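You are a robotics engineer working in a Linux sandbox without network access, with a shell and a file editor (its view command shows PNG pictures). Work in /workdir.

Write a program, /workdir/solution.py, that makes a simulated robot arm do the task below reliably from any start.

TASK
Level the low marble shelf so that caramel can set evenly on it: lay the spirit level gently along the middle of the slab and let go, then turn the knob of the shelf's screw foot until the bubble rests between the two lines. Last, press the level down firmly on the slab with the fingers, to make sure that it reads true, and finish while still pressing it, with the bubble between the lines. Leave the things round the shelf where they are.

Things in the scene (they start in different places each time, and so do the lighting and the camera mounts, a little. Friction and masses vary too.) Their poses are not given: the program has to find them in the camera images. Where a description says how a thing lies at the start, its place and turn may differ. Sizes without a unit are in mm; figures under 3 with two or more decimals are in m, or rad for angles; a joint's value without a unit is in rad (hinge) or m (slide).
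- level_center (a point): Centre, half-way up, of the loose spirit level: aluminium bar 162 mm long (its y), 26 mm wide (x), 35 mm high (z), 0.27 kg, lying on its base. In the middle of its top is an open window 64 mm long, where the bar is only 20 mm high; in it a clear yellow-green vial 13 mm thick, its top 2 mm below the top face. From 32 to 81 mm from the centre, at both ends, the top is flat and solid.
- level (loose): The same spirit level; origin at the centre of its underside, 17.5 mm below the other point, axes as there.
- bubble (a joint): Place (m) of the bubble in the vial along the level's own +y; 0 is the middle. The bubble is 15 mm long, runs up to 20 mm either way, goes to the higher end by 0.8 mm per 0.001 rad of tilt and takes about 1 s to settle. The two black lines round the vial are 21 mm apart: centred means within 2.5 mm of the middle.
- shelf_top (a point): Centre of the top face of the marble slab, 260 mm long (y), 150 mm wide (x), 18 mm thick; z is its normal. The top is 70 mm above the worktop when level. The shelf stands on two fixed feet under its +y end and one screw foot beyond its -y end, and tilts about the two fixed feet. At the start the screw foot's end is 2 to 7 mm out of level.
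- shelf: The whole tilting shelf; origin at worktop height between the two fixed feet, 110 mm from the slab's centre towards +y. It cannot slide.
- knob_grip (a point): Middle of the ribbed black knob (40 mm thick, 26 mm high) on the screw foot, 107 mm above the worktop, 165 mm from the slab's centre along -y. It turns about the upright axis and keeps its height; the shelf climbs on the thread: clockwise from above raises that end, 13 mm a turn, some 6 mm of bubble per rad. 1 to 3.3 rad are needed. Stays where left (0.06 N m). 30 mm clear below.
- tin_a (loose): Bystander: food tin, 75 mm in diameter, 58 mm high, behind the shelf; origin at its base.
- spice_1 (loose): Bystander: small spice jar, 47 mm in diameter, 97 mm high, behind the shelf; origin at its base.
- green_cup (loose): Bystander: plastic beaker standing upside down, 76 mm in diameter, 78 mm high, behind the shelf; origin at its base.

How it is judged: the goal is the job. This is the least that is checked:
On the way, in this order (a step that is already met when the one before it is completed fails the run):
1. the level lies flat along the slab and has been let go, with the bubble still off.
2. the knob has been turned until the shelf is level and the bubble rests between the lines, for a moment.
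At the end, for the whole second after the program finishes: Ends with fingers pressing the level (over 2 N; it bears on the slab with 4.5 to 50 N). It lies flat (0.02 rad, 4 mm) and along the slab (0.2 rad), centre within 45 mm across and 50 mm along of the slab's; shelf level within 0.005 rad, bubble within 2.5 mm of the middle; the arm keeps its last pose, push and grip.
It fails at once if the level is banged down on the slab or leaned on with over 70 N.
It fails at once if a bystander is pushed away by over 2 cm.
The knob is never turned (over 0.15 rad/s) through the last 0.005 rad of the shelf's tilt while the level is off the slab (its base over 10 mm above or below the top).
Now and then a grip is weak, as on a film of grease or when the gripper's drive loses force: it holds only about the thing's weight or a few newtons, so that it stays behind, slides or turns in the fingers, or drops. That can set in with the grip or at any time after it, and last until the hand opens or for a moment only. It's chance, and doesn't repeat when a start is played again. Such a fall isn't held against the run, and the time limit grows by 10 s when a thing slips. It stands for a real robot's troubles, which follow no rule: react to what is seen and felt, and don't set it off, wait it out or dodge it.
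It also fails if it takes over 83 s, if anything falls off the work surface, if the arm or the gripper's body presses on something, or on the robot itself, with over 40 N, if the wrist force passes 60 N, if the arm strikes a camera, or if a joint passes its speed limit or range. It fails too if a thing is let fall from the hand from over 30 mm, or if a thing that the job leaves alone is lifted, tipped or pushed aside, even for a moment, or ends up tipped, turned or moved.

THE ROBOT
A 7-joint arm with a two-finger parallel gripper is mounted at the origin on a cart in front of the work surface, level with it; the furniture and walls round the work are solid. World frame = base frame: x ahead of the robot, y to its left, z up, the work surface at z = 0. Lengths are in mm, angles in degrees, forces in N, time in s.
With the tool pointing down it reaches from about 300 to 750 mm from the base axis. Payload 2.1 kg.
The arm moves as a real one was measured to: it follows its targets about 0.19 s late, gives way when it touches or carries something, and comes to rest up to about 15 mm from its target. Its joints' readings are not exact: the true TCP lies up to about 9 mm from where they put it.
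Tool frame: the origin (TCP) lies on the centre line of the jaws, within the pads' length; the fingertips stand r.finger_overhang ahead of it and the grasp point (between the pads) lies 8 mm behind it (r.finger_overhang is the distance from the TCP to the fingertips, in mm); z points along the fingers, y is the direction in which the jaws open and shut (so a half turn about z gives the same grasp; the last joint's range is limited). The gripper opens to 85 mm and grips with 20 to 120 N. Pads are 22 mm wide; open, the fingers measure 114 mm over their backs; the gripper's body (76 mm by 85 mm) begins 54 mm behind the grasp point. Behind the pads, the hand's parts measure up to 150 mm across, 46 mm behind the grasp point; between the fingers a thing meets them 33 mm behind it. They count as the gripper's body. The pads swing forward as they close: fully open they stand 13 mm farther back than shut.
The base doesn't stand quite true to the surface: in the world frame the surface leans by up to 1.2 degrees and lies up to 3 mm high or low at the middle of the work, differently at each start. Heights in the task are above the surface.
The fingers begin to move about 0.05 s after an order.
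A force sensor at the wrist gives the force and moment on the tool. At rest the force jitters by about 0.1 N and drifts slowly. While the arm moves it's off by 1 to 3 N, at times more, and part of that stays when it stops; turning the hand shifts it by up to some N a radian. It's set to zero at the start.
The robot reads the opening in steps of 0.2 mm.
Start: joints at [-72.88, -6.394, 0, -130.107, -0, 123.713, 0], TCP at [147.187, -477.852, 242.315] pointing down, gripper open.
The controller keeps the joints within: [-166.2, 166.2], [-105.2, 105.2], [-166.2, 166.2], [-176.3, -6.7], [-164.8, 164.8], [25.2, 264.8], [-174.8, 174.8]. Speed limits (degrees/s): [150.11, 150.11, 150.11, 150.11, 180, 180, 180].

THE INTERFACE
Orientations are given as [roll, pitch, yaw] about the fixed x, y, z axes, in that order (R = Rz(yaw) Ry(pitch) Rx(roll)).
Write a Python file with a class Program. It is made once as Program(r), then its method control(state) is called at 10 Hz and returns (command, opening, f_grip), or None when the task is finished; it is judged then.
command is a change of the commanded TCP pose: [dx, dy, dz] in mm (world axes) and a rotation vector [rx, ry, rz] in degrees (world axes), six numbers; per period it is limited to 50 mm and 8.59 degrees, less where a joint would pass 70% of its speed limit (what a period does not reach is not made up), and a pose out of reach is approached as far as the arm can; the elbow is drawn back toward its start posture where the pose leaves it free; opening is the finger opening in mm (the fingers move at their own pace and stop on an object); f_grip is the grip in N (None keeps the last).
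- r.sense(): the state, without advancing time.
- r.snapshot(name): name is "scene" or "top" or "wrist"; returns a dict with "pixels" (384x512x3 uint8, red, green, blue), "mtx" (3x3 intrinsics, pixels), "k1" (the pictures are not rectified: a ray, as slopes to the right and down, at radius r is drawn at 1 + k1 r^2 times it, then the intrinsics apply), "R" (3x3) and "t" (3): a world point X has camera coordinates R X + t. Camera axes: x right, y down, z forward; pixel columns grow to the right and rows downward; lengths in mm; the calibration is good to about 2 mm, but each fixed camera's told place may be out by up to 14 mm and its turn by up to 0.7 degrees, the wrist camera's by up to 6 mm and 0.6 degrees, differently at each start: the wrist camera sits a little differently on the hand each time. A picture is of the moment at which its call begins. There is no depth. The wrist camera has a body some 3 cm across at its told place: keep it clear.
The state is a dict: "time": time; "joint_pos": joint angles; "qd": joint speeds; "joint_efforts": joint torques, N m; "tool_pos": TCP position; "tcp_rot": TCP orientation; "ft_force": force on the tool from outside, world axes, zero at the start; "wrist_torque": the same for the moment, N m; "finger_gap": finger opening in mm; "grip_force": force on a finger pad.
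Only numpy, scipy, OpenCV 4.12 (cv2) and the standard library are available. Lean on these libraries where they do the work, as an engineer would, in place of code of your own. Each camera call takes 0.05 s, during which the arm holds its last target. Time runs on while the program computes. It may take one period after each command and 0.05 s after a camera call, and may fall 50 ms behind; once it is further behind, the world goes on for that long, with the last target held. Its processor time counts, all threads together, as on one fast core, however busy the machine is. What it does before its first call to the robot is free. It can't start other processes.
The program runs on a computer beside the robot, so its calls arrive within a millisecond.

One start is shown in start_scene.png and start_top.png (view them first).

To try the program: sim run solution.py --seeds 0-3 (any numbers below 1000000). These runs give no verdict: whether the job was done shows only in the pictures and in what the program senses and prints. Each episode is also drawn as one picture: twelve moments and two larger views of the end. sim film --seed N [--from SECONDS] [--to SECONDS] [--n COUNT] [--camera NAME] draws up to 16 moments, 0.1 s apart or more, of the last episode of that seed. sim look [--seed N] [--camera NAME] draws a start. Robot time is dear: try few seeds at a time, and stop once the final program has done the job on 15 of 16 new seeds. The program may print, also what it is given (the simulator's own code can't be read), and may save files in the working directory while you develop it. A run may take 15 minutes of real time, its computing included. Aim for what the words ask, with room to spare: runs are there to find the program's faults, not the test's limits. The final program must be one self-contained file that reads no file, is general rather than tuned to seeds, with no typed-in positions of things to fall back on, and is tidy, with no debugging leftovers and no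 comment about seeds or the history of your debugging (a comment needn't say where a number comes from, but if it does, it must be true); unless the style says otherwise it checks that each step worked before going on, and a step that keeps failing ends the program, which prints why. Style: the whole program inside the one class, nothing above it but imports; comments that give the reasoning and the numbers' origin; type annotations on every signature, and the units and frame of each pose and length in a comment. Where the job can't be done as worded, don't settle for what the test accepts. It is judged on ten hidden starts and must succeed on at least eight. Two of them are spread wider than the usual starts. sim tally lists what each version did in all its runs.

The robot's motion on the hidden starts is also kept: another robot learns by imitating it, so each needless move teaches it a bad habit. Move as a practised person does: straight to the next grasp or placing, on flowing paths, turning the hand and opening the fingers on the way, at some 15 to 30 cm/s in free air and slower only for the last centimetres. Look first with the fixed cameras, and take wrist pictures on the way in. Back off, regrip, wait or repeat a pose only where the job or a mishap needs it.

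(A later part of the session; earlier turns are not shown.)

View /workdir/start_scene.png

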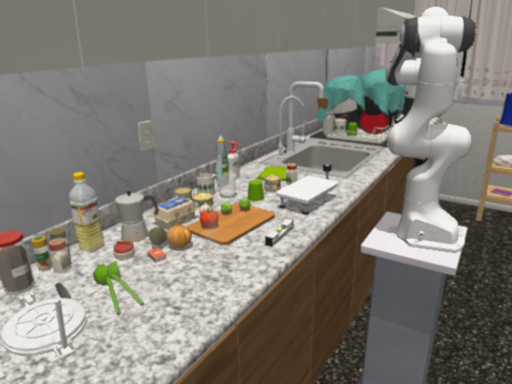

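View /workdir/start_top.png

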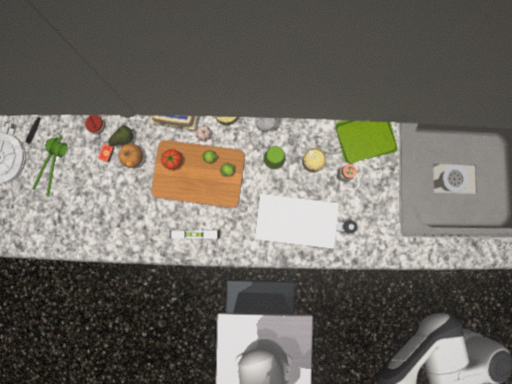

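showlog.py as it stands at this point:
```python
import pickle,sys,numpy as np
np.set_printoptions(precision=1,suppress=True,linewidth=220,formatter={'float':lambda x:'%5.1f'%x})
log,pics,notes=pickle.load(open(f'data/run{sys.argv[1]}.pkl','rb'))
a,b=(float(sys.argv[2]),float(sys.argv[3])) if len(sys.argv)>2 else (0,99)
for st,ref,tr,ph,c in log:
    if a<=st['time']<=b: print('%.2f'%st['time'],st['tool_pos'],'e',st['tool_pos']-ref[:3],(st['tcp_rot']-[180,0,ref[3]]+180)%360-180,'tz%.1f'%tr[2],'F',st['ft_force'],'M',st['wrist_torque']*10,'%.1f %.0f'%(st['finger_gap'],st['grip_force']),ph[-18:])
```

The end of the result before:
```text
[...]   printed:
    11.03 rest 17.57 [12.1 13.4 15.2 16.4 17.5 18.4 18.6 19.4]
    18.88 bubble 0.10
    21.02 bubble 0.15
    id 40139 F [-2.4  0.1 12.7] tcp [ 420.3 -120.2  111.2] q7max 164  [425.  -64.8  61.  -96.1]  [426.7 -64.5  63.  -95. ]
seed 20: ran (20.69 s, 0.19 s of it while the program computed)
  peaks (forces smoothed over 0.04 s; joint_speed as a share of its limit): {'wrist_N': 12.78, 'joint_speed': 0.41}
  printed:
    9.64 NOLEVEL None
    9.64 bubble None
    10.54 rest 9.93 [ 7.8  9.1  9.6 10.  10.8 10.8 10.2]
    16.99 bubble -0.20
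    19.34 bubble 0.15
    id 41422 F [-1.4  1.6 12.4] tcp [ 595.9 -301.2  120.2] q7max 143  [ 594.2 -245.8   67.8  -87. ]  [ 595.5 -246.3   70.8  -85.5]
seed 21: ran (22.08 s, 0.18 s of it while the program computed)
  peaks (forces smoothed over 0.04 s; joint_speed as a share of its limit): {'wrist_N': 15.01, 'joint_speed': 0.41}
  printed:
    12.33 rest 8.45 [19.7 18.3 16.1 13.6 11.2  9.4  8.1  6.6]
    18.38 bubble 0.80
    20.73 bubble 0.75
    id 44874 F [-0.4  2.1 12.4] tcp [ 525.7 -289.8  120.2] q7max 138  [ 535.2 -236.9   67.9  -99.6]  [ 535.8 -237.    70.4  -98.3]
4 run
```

```bash
cd /workdir; python3 showlog.py 44874 4.2 7 | cut -c1-175; python3 showlog.py 44874 8.9 21 | cut -c1-175 | awk 'NR<30||NR%2'
```

```bash
cd /workdir; ls -t pics | head -4; cp pics/$(ls -t pics | grep _21.png | head -1) m1.png
```

View /workdir/m1.png

```text
4.23 [416.4 424.2 138.9] e [ -5.1  -5.5  -2.8] [  0.3   0.7   0.1] tz1.5 F [  0.5   0.7   0.2] M [  0.8   0.1   0.0] 50.1 0 slab/descend/until
4.33 [417.8 422.5 133.7] e [ -3.4  -7.1  -3.9] [ -0.1   0.8  -0.1] tz1.8 F [ -0.0   1.0   0.2] M [  0.5   0.0   0.0] 50.1 0 slab/descend/until
4.43 [418.9 419.7 129.1] e [ -1.1  -6.3  -3.5] [ -0.5   0.8  -0.6] tz1.7 F [  0.3  -0.1   0.6] M [  0.4   0.0   0.1] 50.1 0 el_on_slab/descend
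4.58 [419.0 415.5 119.1] e [  1.8  -1.9  -1.3] [ -0.6   0.6  -1.3] tz1.6 F [ -0.5   0.3   0.9] M [  0.3   0.3   0.1] 50.1 0 el_on_slab/descend
4.68 [418.5 413.0 109.1] e [  2.5  -0.5   0.7] [ -0.5   0.5  -1.5] tz1.4 F [ -0.6   0.7  -0.1] M [  0.3   0.1  -0.1] 50.1 0 el_on_slab/descend
4.78 [417.4 410.8  94.2] e [  1.8  -1.6   0.4] [ -0.5   0.4  -1.4] tz1.4 F [ -0.0  -0.9   1.1] M [  0.3   0.2  -0.0] 50.1 0 el_on_slab/descend
4.88 [416.2 409.5  77.2] e [  0.7  -2.8  -1.3] [ -0.5   0.5  -1.1] tz1.6 F [ -0.5   1.5   0.4] M [  0.3   0.3  -0.0] 50.1 0 el_on_slab/descend
4.98 [415.4 408.9  60.2] e [  0.0  -3.2  -3.0] [ -0.5   0.6  -0.9] tz1.9 F [ -0.2   0.2   0.3] M [  0.4   0.2  -0.1] 50.1 0 el_on_slab/descend
5.08 [414.7 408.7  44.5] e [ -0.5  -3.3  -3.5] [ -0.5   0.7  -0.7] tz2.3 F [  0.3   1.0   0.4] M [  0.4   0.0   0.0] 50.1 0 el_on_slab/descend
5.18 [413.9 408.5  31.2] e [ -1.4  -3.6  -3.1] [ -0.4   0.8  -0.6] tz2.9 F [ -0.1   0.8  -1.2] M [  0.4   0.1  -0.0] 50.1 0 el_on_slab/descend
5.28 [413.2 408.3  21.5] e [ -2.1  -3.8  -2.2] [ -0.4   0.8  -0.6] tz3.3 F [ -0.1  -0.2  -1.2] M [  0.4   0.2  -0.1] 50.1 0 el_on_slab/descend
5.38 [413.0 408.4  16.0] e [ -2.2  -3.6  -0.9] [ -0.4   0.6  -0.5] tz3.1 F [ -0.6   0.3   0.1] M [  0.3   0.2   0.1] 50.1 0 el_on_slab/descend
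5.48 [413.6 408.9  14.3] e [ -1.7  -3.2   0.6] [ -0.4   0.3  -0.3] tz2.5 F [ -0.1   0.6   0.1] M [  0.3   0.3  -0.0] 50.1 0 el_on_slab/descend
5.58 [414.7 409.9  14.3] e [ -0.5  -2.1   1.3] [ -0.4  -0.1  -0.2] tz1.9 F [ -0.3   0.4   0.1] M [  0.5   0.4   0.0] 50.1 0 el_on_slab/descend
5.68 [415.8 410.7  14.4] e [  0.6  -1.3   1.5] [ -0.4  -0.4  -0.1] tz1.9 F [ -0.2   0.4   0.2] M [  0.4   0.3  -0.0] 50.1 0 evel_on_slab/close
5.78 [416.4 411.0  14.3] e [  1.1  -1.0   1.3] [ -0.4  -0.6  -0.0] tz1.9 F [  0.1   0.1  -0.3] M [  0.5   0.4  -0.0] 44.1 0 evel_on_slab/close
5.88 [416.6 411.0  13.9] e [  1.4  -1.1   1.0] [ -0.4  -0.6  -0.1] tz1.9 F [ -0.1   0.1  -0.2] M [  0.4   0.4  -0.0] 29.2 0 evel_on_slab/close
5.98 [417.0 411.3  14.0] e [  1.7  -0.7   1.1] [ -0.4  -0.6  -0.1] tz1.6 F [ -0.5   0.1  -2.7] M [  0.9   0.1  -0.0] 25.0 36 _on_slab/lay_level
6.08 [417.2 411.5  13.9] e [  1.9  -0.6   1.0] [ -0.4  -0.6  -0.1] tz1.5 F [ -1.3  -0.8   4.7] M [ -3.4   3.2   0.0] 25.0 37 _on_slab/lay_level
6.18 [417.4 411.8  13.9] e [  2.1  -0.2   1.0] [ -0.3  -0.5  -0.1] tz1.5 F [ -1.3  -0.9   2.5] M [ -4.0   2.4  -0.1] 25.0 37 _on_slab/lay_level
6.28 [417.6 412.1  14.0] e [  2.3   0.0   0.9] [ -0.3  -0.4  -0.1] tz1.5 F [ -0.4  -0.3  -1.2] M [ -0.9  -0.7  -0.1] 25.0 36 _on_slab/lay_level
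6.38 [417.7 412.8  15.1] e [  2.4   0.7  -1.4] [ -0.1  -0.2  -0.1] tz1.8 F [ -0.7   0.1  -4.1] M [ -0.2   0.5  -0.0] 25.0 36 _on_slab/lay_level
6.48 [418.9 415.3  20.9] e [  3.7   3.2  -5.5] [  0.4  -0.3  -0.1] tz2.0 F [  0.1  -0.0  -4.2] M [  0.3   0.2  -0.0] 25.0 36 _on_slab/lay_level
6.58 [420.8 417.0  34.6] e [  5.5   4.9  -8.8] [  0.7  -0.3  -0.1] tz2.3 F [  0.9   2.2  -4.9] M [  0.2   0.4  -0.1] 25.0 36 _on_slab/lay_level
6.68 [423.1 416.8  56.2] e [  7.8   5.0  -9.6] [  0.7  -0.5  -0.4] tz2.6 F [ -0.7   0.2  -3.3] M [  0.4   0.7  -0.0] 25.0 36 _on_slab/lay_level
6.78 [426.4 414.0  82.0] e [ 10.7   4.8  -7.6] [  0.7  -0.7  -0.8] tz2.7 F [ -1.1   0.6  -2.6] M [  1.0   0.6   0.0] 25.0 36 _on_slab/lay_level
6.88 [430.6 406.0 105.6] e [ 13.4   4.8  -4.6] [  0.7  -0.9  -1.2] tz2.7 F [  1.3   3.2  -2.1] M [  1.6   0.5   0.2] 25.0 36 _on_slab/lay_level
6.98 [434.4 390.4 121.4] e [ 14.6   3.8  -3.1] [  0.7  -1.1  -1.3] tz2.6 F [ -0.3   2.7  -2.9] M [  1.5   0.7  -0.0] 25.0 36 _on_slab/lay_level
8.98 [508.5 -144.2 132.9] e [ -5.0  -6.1  -0.2] [  1.1  -0.1  -0.0] tz4.1 F [  0.7   0.4  -2.6] M [ -0.5   0.2   0.1] 25.0 36 _on_slab/lay_level
9.08 [513.0 -169.7 132.1] e [ -5.3  -5.0  -1.0] [  1.1  -0.1   0.0] tz4.1 F [  1.2  -2.1  -4.1] M [ -0.9   0.3  -0.0] 25.0 36 _on_slab/lay_level
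9.18 [517.1 -193.5 130.4] e [ -5.8  -3.0  -2.2] [  1.1  -0.1   0.4] tz4.3 F [  0.9   1.3  -3.0] M [ -1.3   0.2   0.1] 25.0 36 _on_slab/lay_level
9.28 [520.6 -213.3 126.4] e [ -6.3  -0.7  -3.0] [  1.1  -0.1   0.8] tz4.7 F [ -0.6  -0.6  -2.0] M [ -1.6   0.0  -0.0] 25.0 36 _on_slab/lay_level
9.38 [522.5 -227.5 119.4] e [ -7.3   1.2  -3.6] [  0.8  -0.2   1.2] tz5.2 F [ -0.0  -0.5  -3.3] M [ -1.8  -0.0  -0.1] 25.0 36 _on_slab/lay_level
9.48 [522.9 -235.0 110.5] e [ -8.5   3.0  -3.8] [  0.3  -0.2   1.4] tz6.1 F [  0.6  -0.9  -2.5] M [ -1.8   0.1   0.1] 25.0 36 _on_slab/lay_level
9.58 [523.7 -236.7 102.1] e [ -8.3   4.9  -3.7] [ -0.3  -0.1   1.3] tz7.0 F [ -0.1  -0.4  -3.3] M [ -1.1  -0.0   0.1] 25.0 36 _on_slab/lay_level
9.68 [525.7 -235.8  96.6] e [ -6.4   6.3  -3.3] [ -0.7  -0.0   1.0] tz7.7 F [  0.7  -0.0  -3.2] M [ -0.5  -0.3  -0.0] 25.0 36 _on_slab/lay_level
9.78 [528.7 -235.1  94.8] e [ -3.4   7.0  -0.1] [ -0.7   0.0   0.7] tz7.7 F [ -0.0   0.1  -3.3] M [ -0.3  -0.5   0.1] 25.0 36 ay_level/bear_down
9.88 [531.4 -235.7  95.6] e [ -0.7   6.4   3.5] [ -0.4   0.1   0.5] tz7.7 F [  0.4   0.3  -3.7] M [ -0.6  -0.6   0.1] 25.0 36 ay_level/bear_down
9.98 [532.6 -237.2  96.6] e [  0.5   4.9   7.0] [ -0.2   0.3   0.3] tz7.7 F [  0.6  -0.2  -3.1] M [ -0.8  -0.6   0.0] 25.0 36 ay_level/bear_down
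10.08 [532.0 -238.7  96.3] e [ -0.1   3.3   9.1] [ -0.2   0.4   0.0] tz7.7 F [  0.3   0.2  -2.9] M [ -1.0  -0.4  -0.0] 25.0 36 ay_level/bear_down
10.18 [531.0 -239.7  94.8] e [ -1.1   2.4  10.0] [ -0.3   0.6  -0.2] tz7.7 F [ -0.2  -0.7  -2.7] M [ -0.9   0.1   0.0] 25.0 36 ay_level/bear_down
10.28 [530.8 -239.9  92.5] e [ -1.3   2.1  10.2] [ -0.3   0.7  -0.2] tz7.7 F [ -0.4   0.0  -3.0] M [ -1.1   0.1   0.0] 25.0 36 ay_level/bear_down
10.38 [531.5 -239.7  89.9] e [ -0.6   2.4   8.8] [ -0.2   0.7  -0.2] tz7.7 F [ -0.8   0.3   0.4] M [ -3.0   3.0  -0.3] 25.0 37 ay_level/bear_down
10.48 [533.1 -240.0  89.7] e [  1.0   2.1   9.7] [  0.1   0.6  -0.2] tz7.7 F [ -0.6  -0.4   1.0] M [ -3.3   2.3  -0.5] 25.0 37 ay_level/bear_down
10.58 [533.9 -240.1  89.7] e [  1.8   1.9  10.9] [  0.2   0.5  -0.2] tz7.7 F [ -0.5   0.3   0.4] M [ -2.3   2.2  -0.3] 25.0 37 ay_level/bear_down
10.68 [534.1 -240.2  89.4] e [  2.0   1.9  11.5] [  0.2   0.4  -0.1] tz7.7 F [ -0.4   0.3   1.5] M [ -2.0   2.3  -0.5] 25.0 37 ay_level/bear_down
10.78 [534.2 -240.2  89.2] e [  2.1   1.8  12.1] [  0.2   0.4  -0.1] tz7.7 F [ -0.3   0.6   1.8] M [ -1.7   1.9  -0.4] 25.0 37 ay_level/bear_down
10.88 [534.2 -240.3  89.1] e [  2.1   1.7  12.6] [  0.2   0.3  -0.0] tz7.7 F [ -0.2   0.7   1.9] M [ -1.7   1.6  -0.3] 25.0 37 ay_level/bear_down
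10.98 [534.3 -240.6  88.9] e [  2.2   1.5  13.1] [  0.2   0.2  -0.0] tz7.7 F [ -0.3   0.9   2.1] M [ -1.5   1.2  -0.3] 25.0 37 ay_level/bear_down
11.08 [534.4 -240.9  88.8] e [  0.0   0.0   0.0] [  0.2   0.2   0.0] tz7.7 F [ -0.2   0.8   2.5] M [ -1.4   1.0  -0.1] 25.0 37 /lay_level/release
11.18 [534.2 -241.2  88.4] e [ -0.2  -0.3  -0.4] [  0.2   0.1   0.0] tz7.9 F [ -0.0  -0.3  -0.1] M [ -0.2  -0.2   0.0] 31.0 0 ead_on_way_to_knob
11.28 [534.1 -241.9  88.3] e [ -0.3  -1.0  -0.5] [  0.2   0.1  -0.0] tz7.7 F [  0.2  -0.3  -0.3] M [ -0.3  -0.0  -0.1] 46.0 0 ead_on_way_to_knob
11.43 [535.9 -242.3  89.7] e [  1.6  -1.4   0.9] [  0.3  -0.1  -0.0] tz7.5 F [ -0.3  -0.1  -0.3] M [ -0.1  -0.1  -0.0] 64.0 0 ead_on_way_to_knob
11.58 [539.0 -242.8  94.3] e [  4.6  -1.9   1.5] [  0.8  -0.3  -0.0] tz7.6 F [ -0.3   0.7  -0.7] M [ -0.2  -0.2  -0.0] 64.0 0 ead_on_way_to_knob
11.73 [540.9 -243.4 108.5] e [  6.5  -2.5  -1.4] [  0.9  -0.4   0.0] tz8.0 F [ -0.0   0.5  -1.1] M [ -0.1  -0.2  -0.2] 64.0 0 ead_on_way_to_knob
11.88 [541.6 -245.6 132.9] e [  7.4  -3.9  -2.2] [  1.0  -0.3   0.0] tz7.9 F [  0.1   0.4  -0.9] M [  0.2  -0.3  -0.0] 64.0 0 ead_on_way_to_knob
12.03 [539.3 -253.3 154.6] e [  6.5  -4.4   1.4] [  1.3  -0.3  -0.5] tz7.5 F [ -0.2   2.2   1.7] M [  0.4  -0.1  -0.0] 64.0 0 ead_on_way_to_knob
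12.33 [524.4 -295.4 165.0] e [  0.2  -1.4   7.2] [  1.3  -0.4  -1.1] tz7.0 F [  0.3  -0.2   0.3] M [ -0.0   0.2   0.0] 64.0 0 turn_knob/until
12.58 [510.7 -346.3 164.7] e [ -4.0  -3.3   6.9] [  1.1  -1.0  -1.0] tz6.4 F [  0.3   0.2   0.6] M [  0.1   0.1  -0.1] 64.0 0 turn_knob/until
12.78 [502.5 -384.2 163.5] e [ -5.3  -5.4   5.7] [  0.7  -1.3  -0.9] tz4.8 F [  0.4   0.4  -0.4] M [ -0.7   0.1  -0.1] 64.0 0 turn_knob/until
13.03 [500.5 -402.8 160.6] e [ -3.2  -2.6   2.8] [  0.2  -1.3  -0.6] tz3.6 F [  0.1  -0.6  -0.0] M [ -0.6  -0.1  -0.0] 64.0 0 knob/descend/until
13.23 [504.0 -400.5 157.6] e [  0.8   1.1   0.3] [  0.1  -0.8  -0.2] tz4.2 F [  0.3  -0.2   0.6] M [  0.1  -0.7  -0.1] 64.0 0 knob/descend/until
13.48 [499.9 -401.2 147.6] e [  0.7   1.2   1.0] [ -0.6  -0.2  -0.1] tz4.0 F [ -0.1   0.1   0.1] M [ -0.4  -0.4  -0.0] 64.0 0 turn_knob/descend
13.68 [497.0 -402.3 133.2] e [ -0.5   0.4   3.7] [ -1.1   0.1  -0.1] tz2.4 F [ -1.2  -0.8   0.4] M [ -0.4  -0.4  -0.1] 64.0 0 turn_knob/descend
13.88 [497.8 -402.3 117.9] e [  0.4   0.5   1.6] [ -1.0   0.2  -0.1] tz1.9 F [  0.2  -0.1  -0.4] M [ -0.3  -0.5  -0.1] 64.0 0 turn_knob/descend
14.08 [498.6 -402.7 113.0] e [  1.4   0.3   0.1] [ -0.6   0.1  -0.0] tz2.2 F [  0.2  -0.0  -0.1] M [ -0.3  -0.3  -0.1] 64.0 0 turn_knob/close
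14.28 [499.1 -403.8 113.0] e [  1.9  -0.9   0.1] [ -0.2   0.2  -0.1] tz2.2 F [-12.0   3.8  16.2] M [  9.5  41.2   1.0] 43.5 8 turn_knob/close
14.48 [496.8 -403.3 113.5] e [ -0.4  -0.4   0.6] [ -0.3   0.4  -0.2] tz2.2 F [ -1.4   0.2   3.9] M [  1.2  12.4   0.5] 38.9 43 turn_knob/until
14.68 [496.8 -403.3 113.5] e [ -0.4  -0.4   0.6] [ -0.3   0.5  -0.2] tz2.2 F [ -1.3   0.8   4.0] M [  3.1  11.6   0.8] 38.9 43 turn_knob/until
14.88 [496.8 -403.3 113.5] e [ -0.5  -0.4   0.6] [ -0.4   0.5  -1.2] tz2.2 F [ -2.7   2.0   4.1] M [  2.8  11.1   0.9] 38.9 43 turn_knob/until
15.08 [496.5 -403.3 113.5] e [ -0.7  -0.3   0.6] [ -0.3   0.4  -1.3] tz2.2 F [ -3.1   2.3   3.7] M [  4.4   7.5   1.1] 38.9 42 turn_knob/until
15.28 [496.2 -403.1 113.6] e [ -1.0  -0.2   0.6] [ -0.1   0.3  -0.1] tz2.2 F [ -3.5   3.3   2.3] M [  2.6   6.4   1.4] 38.9 42 turn_knob/until
15.48 [495.9 -402.9 113.7] e [ -1.3   0.0   0.7] [  0.1   0.1   0.2] tz2.2 F [ -4.8   3.7   3.4] M [ -0.6   6.1   1.5] 38.9 43 turn_knob/until
15.68 [495.7 -402.6 113.8] e [ -1.5   0.3   0.8] [  0.3  -0.1   0.4] tz2.2 F [ -3.6   4.6   3.4] M [ -4.9   6.9   1.5] 38.9 43 turn_knob/until
15.88 [495.5 -402.3 113.8] e [ -1.7   0.6   0.9] [  0.5  -0.1   2.0] tz2.2 F [ -3.5   4.4   1.2] M [ -9.1   7.0   1.3] 38.9 43 turn_knob/until
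16.08 [495.5 -402.2 113.8] e [ -1.7   0.7   0.8] [  0.5  -0.1   2.7] tz2.2 F [ -4.0   4.4   1.1] M [ -7.3   8.2   1.3] 38.9 43 turn_knob/until
16.28 [495.5 -402.2 113.8] e [  0.0   0.0   0.0] [  0.5  -0.1   1.2] tz2.2 F [ -4.5   5.5   2.5] M [ -5.3  11.1   1.4] 38.9 44 turn_knob/release
16.48 [495.9 -401.3 113.2] e [  0.4   0.9  -0.6] [  0.1   0.2  -0.4] tz2.6 F [ -0.1  -0.4  -0.0] M [ -0.7   0.1  -0.1] 59.4 0 urn_to_level/until
16.68 [495.5 -402.7 113.5] e [  0.0  -0.5  -0.8] [ -0.1   0.4  -0.9] tz2.6 F [ -0.2  -0.5  -0.7] M [ -1.0   0.4  -0.1] 67.9 0 urn_to_level/until
16.88 [500.3 -404.6 126.6] e [  4.8  -2.4  -4.1] [ -0.0   1.3  -1.0] tz3.8 F [ -0.6  -0.9  -0.1] M [ -1.1   0.4  -0.1] 67.9 0 urn_to_level/until
17.08 [502.4 -402.7 148.4] e [  6.8  -0.6  -5.0] [ -0.1   1.7  -0.6] tz6.2 F [ -0.3  -0.4   1.2] M [ -1.2   0.4  -0.1] 67.9 0 urn_to_level/until
17.28 [503.0 -396.4 156.5] e [  6.4   1.7   0.6] [  0.0   1.1   0.6] tz4.8 F [  0.0  -0.6   0.5] M [ -1.1   0.6  -0.1] 47.4 0 urn_to_level/until
17.48 [508.3 -382.0 154.1] e [  7.9   2.3  -1.8] [ -0.1   0.6   1.2] tz5.3 F [  1.5  -0.5  -0.0] M [ -1.1   0.1  -0.1] 17.2 0 urn_to_level/until
17.68 [512.9 -361.0 152.1] e [  7.1   3.3  -3.8] [ -0.6   0.4   0.5] tz6.0 F [ -0.5  -1.3  -0.7] M [ -1.0  -0.2  -0.0] 0.0 0 urn_to_level/until
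17.88 [516.8 -339.6 154.2] e [  5.4   4.2  -1.8] [ -0.8   0.5   0.2] tz6.1 F [ -0.2  -0.4   1.0] M [ -0.8  -0.3  -0.1] 0.0 0 urn_to_level/until
18.08 [520.3 -318.8 156.2] e [  3.3   4.6   0.2] [ -0.9   0.6   0.0] tz5.8 F [  0.6  -0.5   0.6] M [ -0.6  -0.4  -0.2] 0.0 0 urn_to_level/until
18.28 [523.9 -301.9 156.5] e [  1.8   2.6   0.5] [ -0.7   0.6  -1.6] tz5.6 F [ -0.5   0.5  -0.0] M [ -0.1  -0.5  -0.1] 0.0 0 urn_to_level/until
18.53 [524.6 -294.4 156.0] e [ -0.8  -1.4   0.1] [ -0.3   0.4  -2.6] tz5.6 F [  0.6  -0.1   0.3] M [ -0.3  -0.2  -0.1] 0.0 0 press_level
18.73 [523.5 -294.1 153.0] e [ -2.1  -2.0  -1.5] [ -0.1   0.2  -1.2] tz6.1 F [  0.3   0.1   0.6] M [ -0.3  -0.3  -0.1] 0.0 0 press_level
18.93 [520.3 -292.1 142.6] e [ -5.6  -0.7   6.2] [  0.0   0.2  -0.8] tz5.8 F [  0.3  -0.3  -0.8] M [ -0.2  -0.1  -0.1] 0.0 0 ss_level/bear_down
19.13 [519.9 -291.0 131.6] e [ -6.1   0.1  12.8] [ -0.0   0.2  -0.6] tz5.8 F [ -0.3  -0.2  -0.0] M [ -0.3  -0.2  -0.1] 0.0 0 ss_level/bear_down
19.33 [522.1 -289.4 125.8] e [ -4.0   1.7  12.4] [  0.0   0.2  -0.3] tz5.8 F [ -0.1  -0.3   0.6] M [ -0.2  -0.3   0.0] 0.0 0 ss_level/bear_down
19.53 [523.7 -288.2 121.5] e [ -2.3   2.9  13.1] [  0.1   0.2  -0.1] tz5.8 F [  0.2   0.3   0.1] M [ -0.1  -0.3  -0.1] 0.0 0 ss_level/bear_down
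19.73 [524.8 -288.9 120.5] e [ -1.3   2.2  17.2] [  0.2   0.1  -0.1] tz5.8 F [ -0.1   0.8   4.3] M [  2.7   1.0  -0.0] 0.0 2 ss_level/bear_down
19.93 [525.2 -289.3 120.4] e [ -0.8   1.8  22.0] [  0.3  -0.0  -0.1] tz5.8 F [ -0.5   0.9   6.5] M [  3.2   1.9  -0.0] 0.0 3 ss_level/bear_down
20.13 [525.5 -289.5 120.3] e [ -0.5   1.6  25.3] [  0.4  -0.1  -0.0] tz5.8 F [ -0.9   1.4   9.1] M [  4.4   2.5   0.1] 0.0 5 ss_level/bear_down
20.33 [525.7 -289.7 120.2] e [ -0.4   1.4  27.3] [  0.4  -0.2   0.1] tz5.8 F [ -0.9   1.8  10.8] M [  5.2   2.4   0.2] 0.0 5 ss_level/bear_down
20.53 [525.7 -289.8 120.2] e [ -0.3   1.3  28.5] [  0.4  -0.3   0.1] tz5.8 F [ -0.6   2.0  11.8] M [  5.9   1.9   0.2] 0.0 6 ss_level/bear_down
20.73 [525.7 -289.8 120.2] e [ -0.3   1.3  28.9] [  0.4  -0.3   0.1] tz5.8 F [ -0.4   2.1  12.4] M [  6.3   1.2   0.1] 0.0 6
```

```text
film_51_21.png
film_51_20.png
film_51_5.png
film_51_3.png
```

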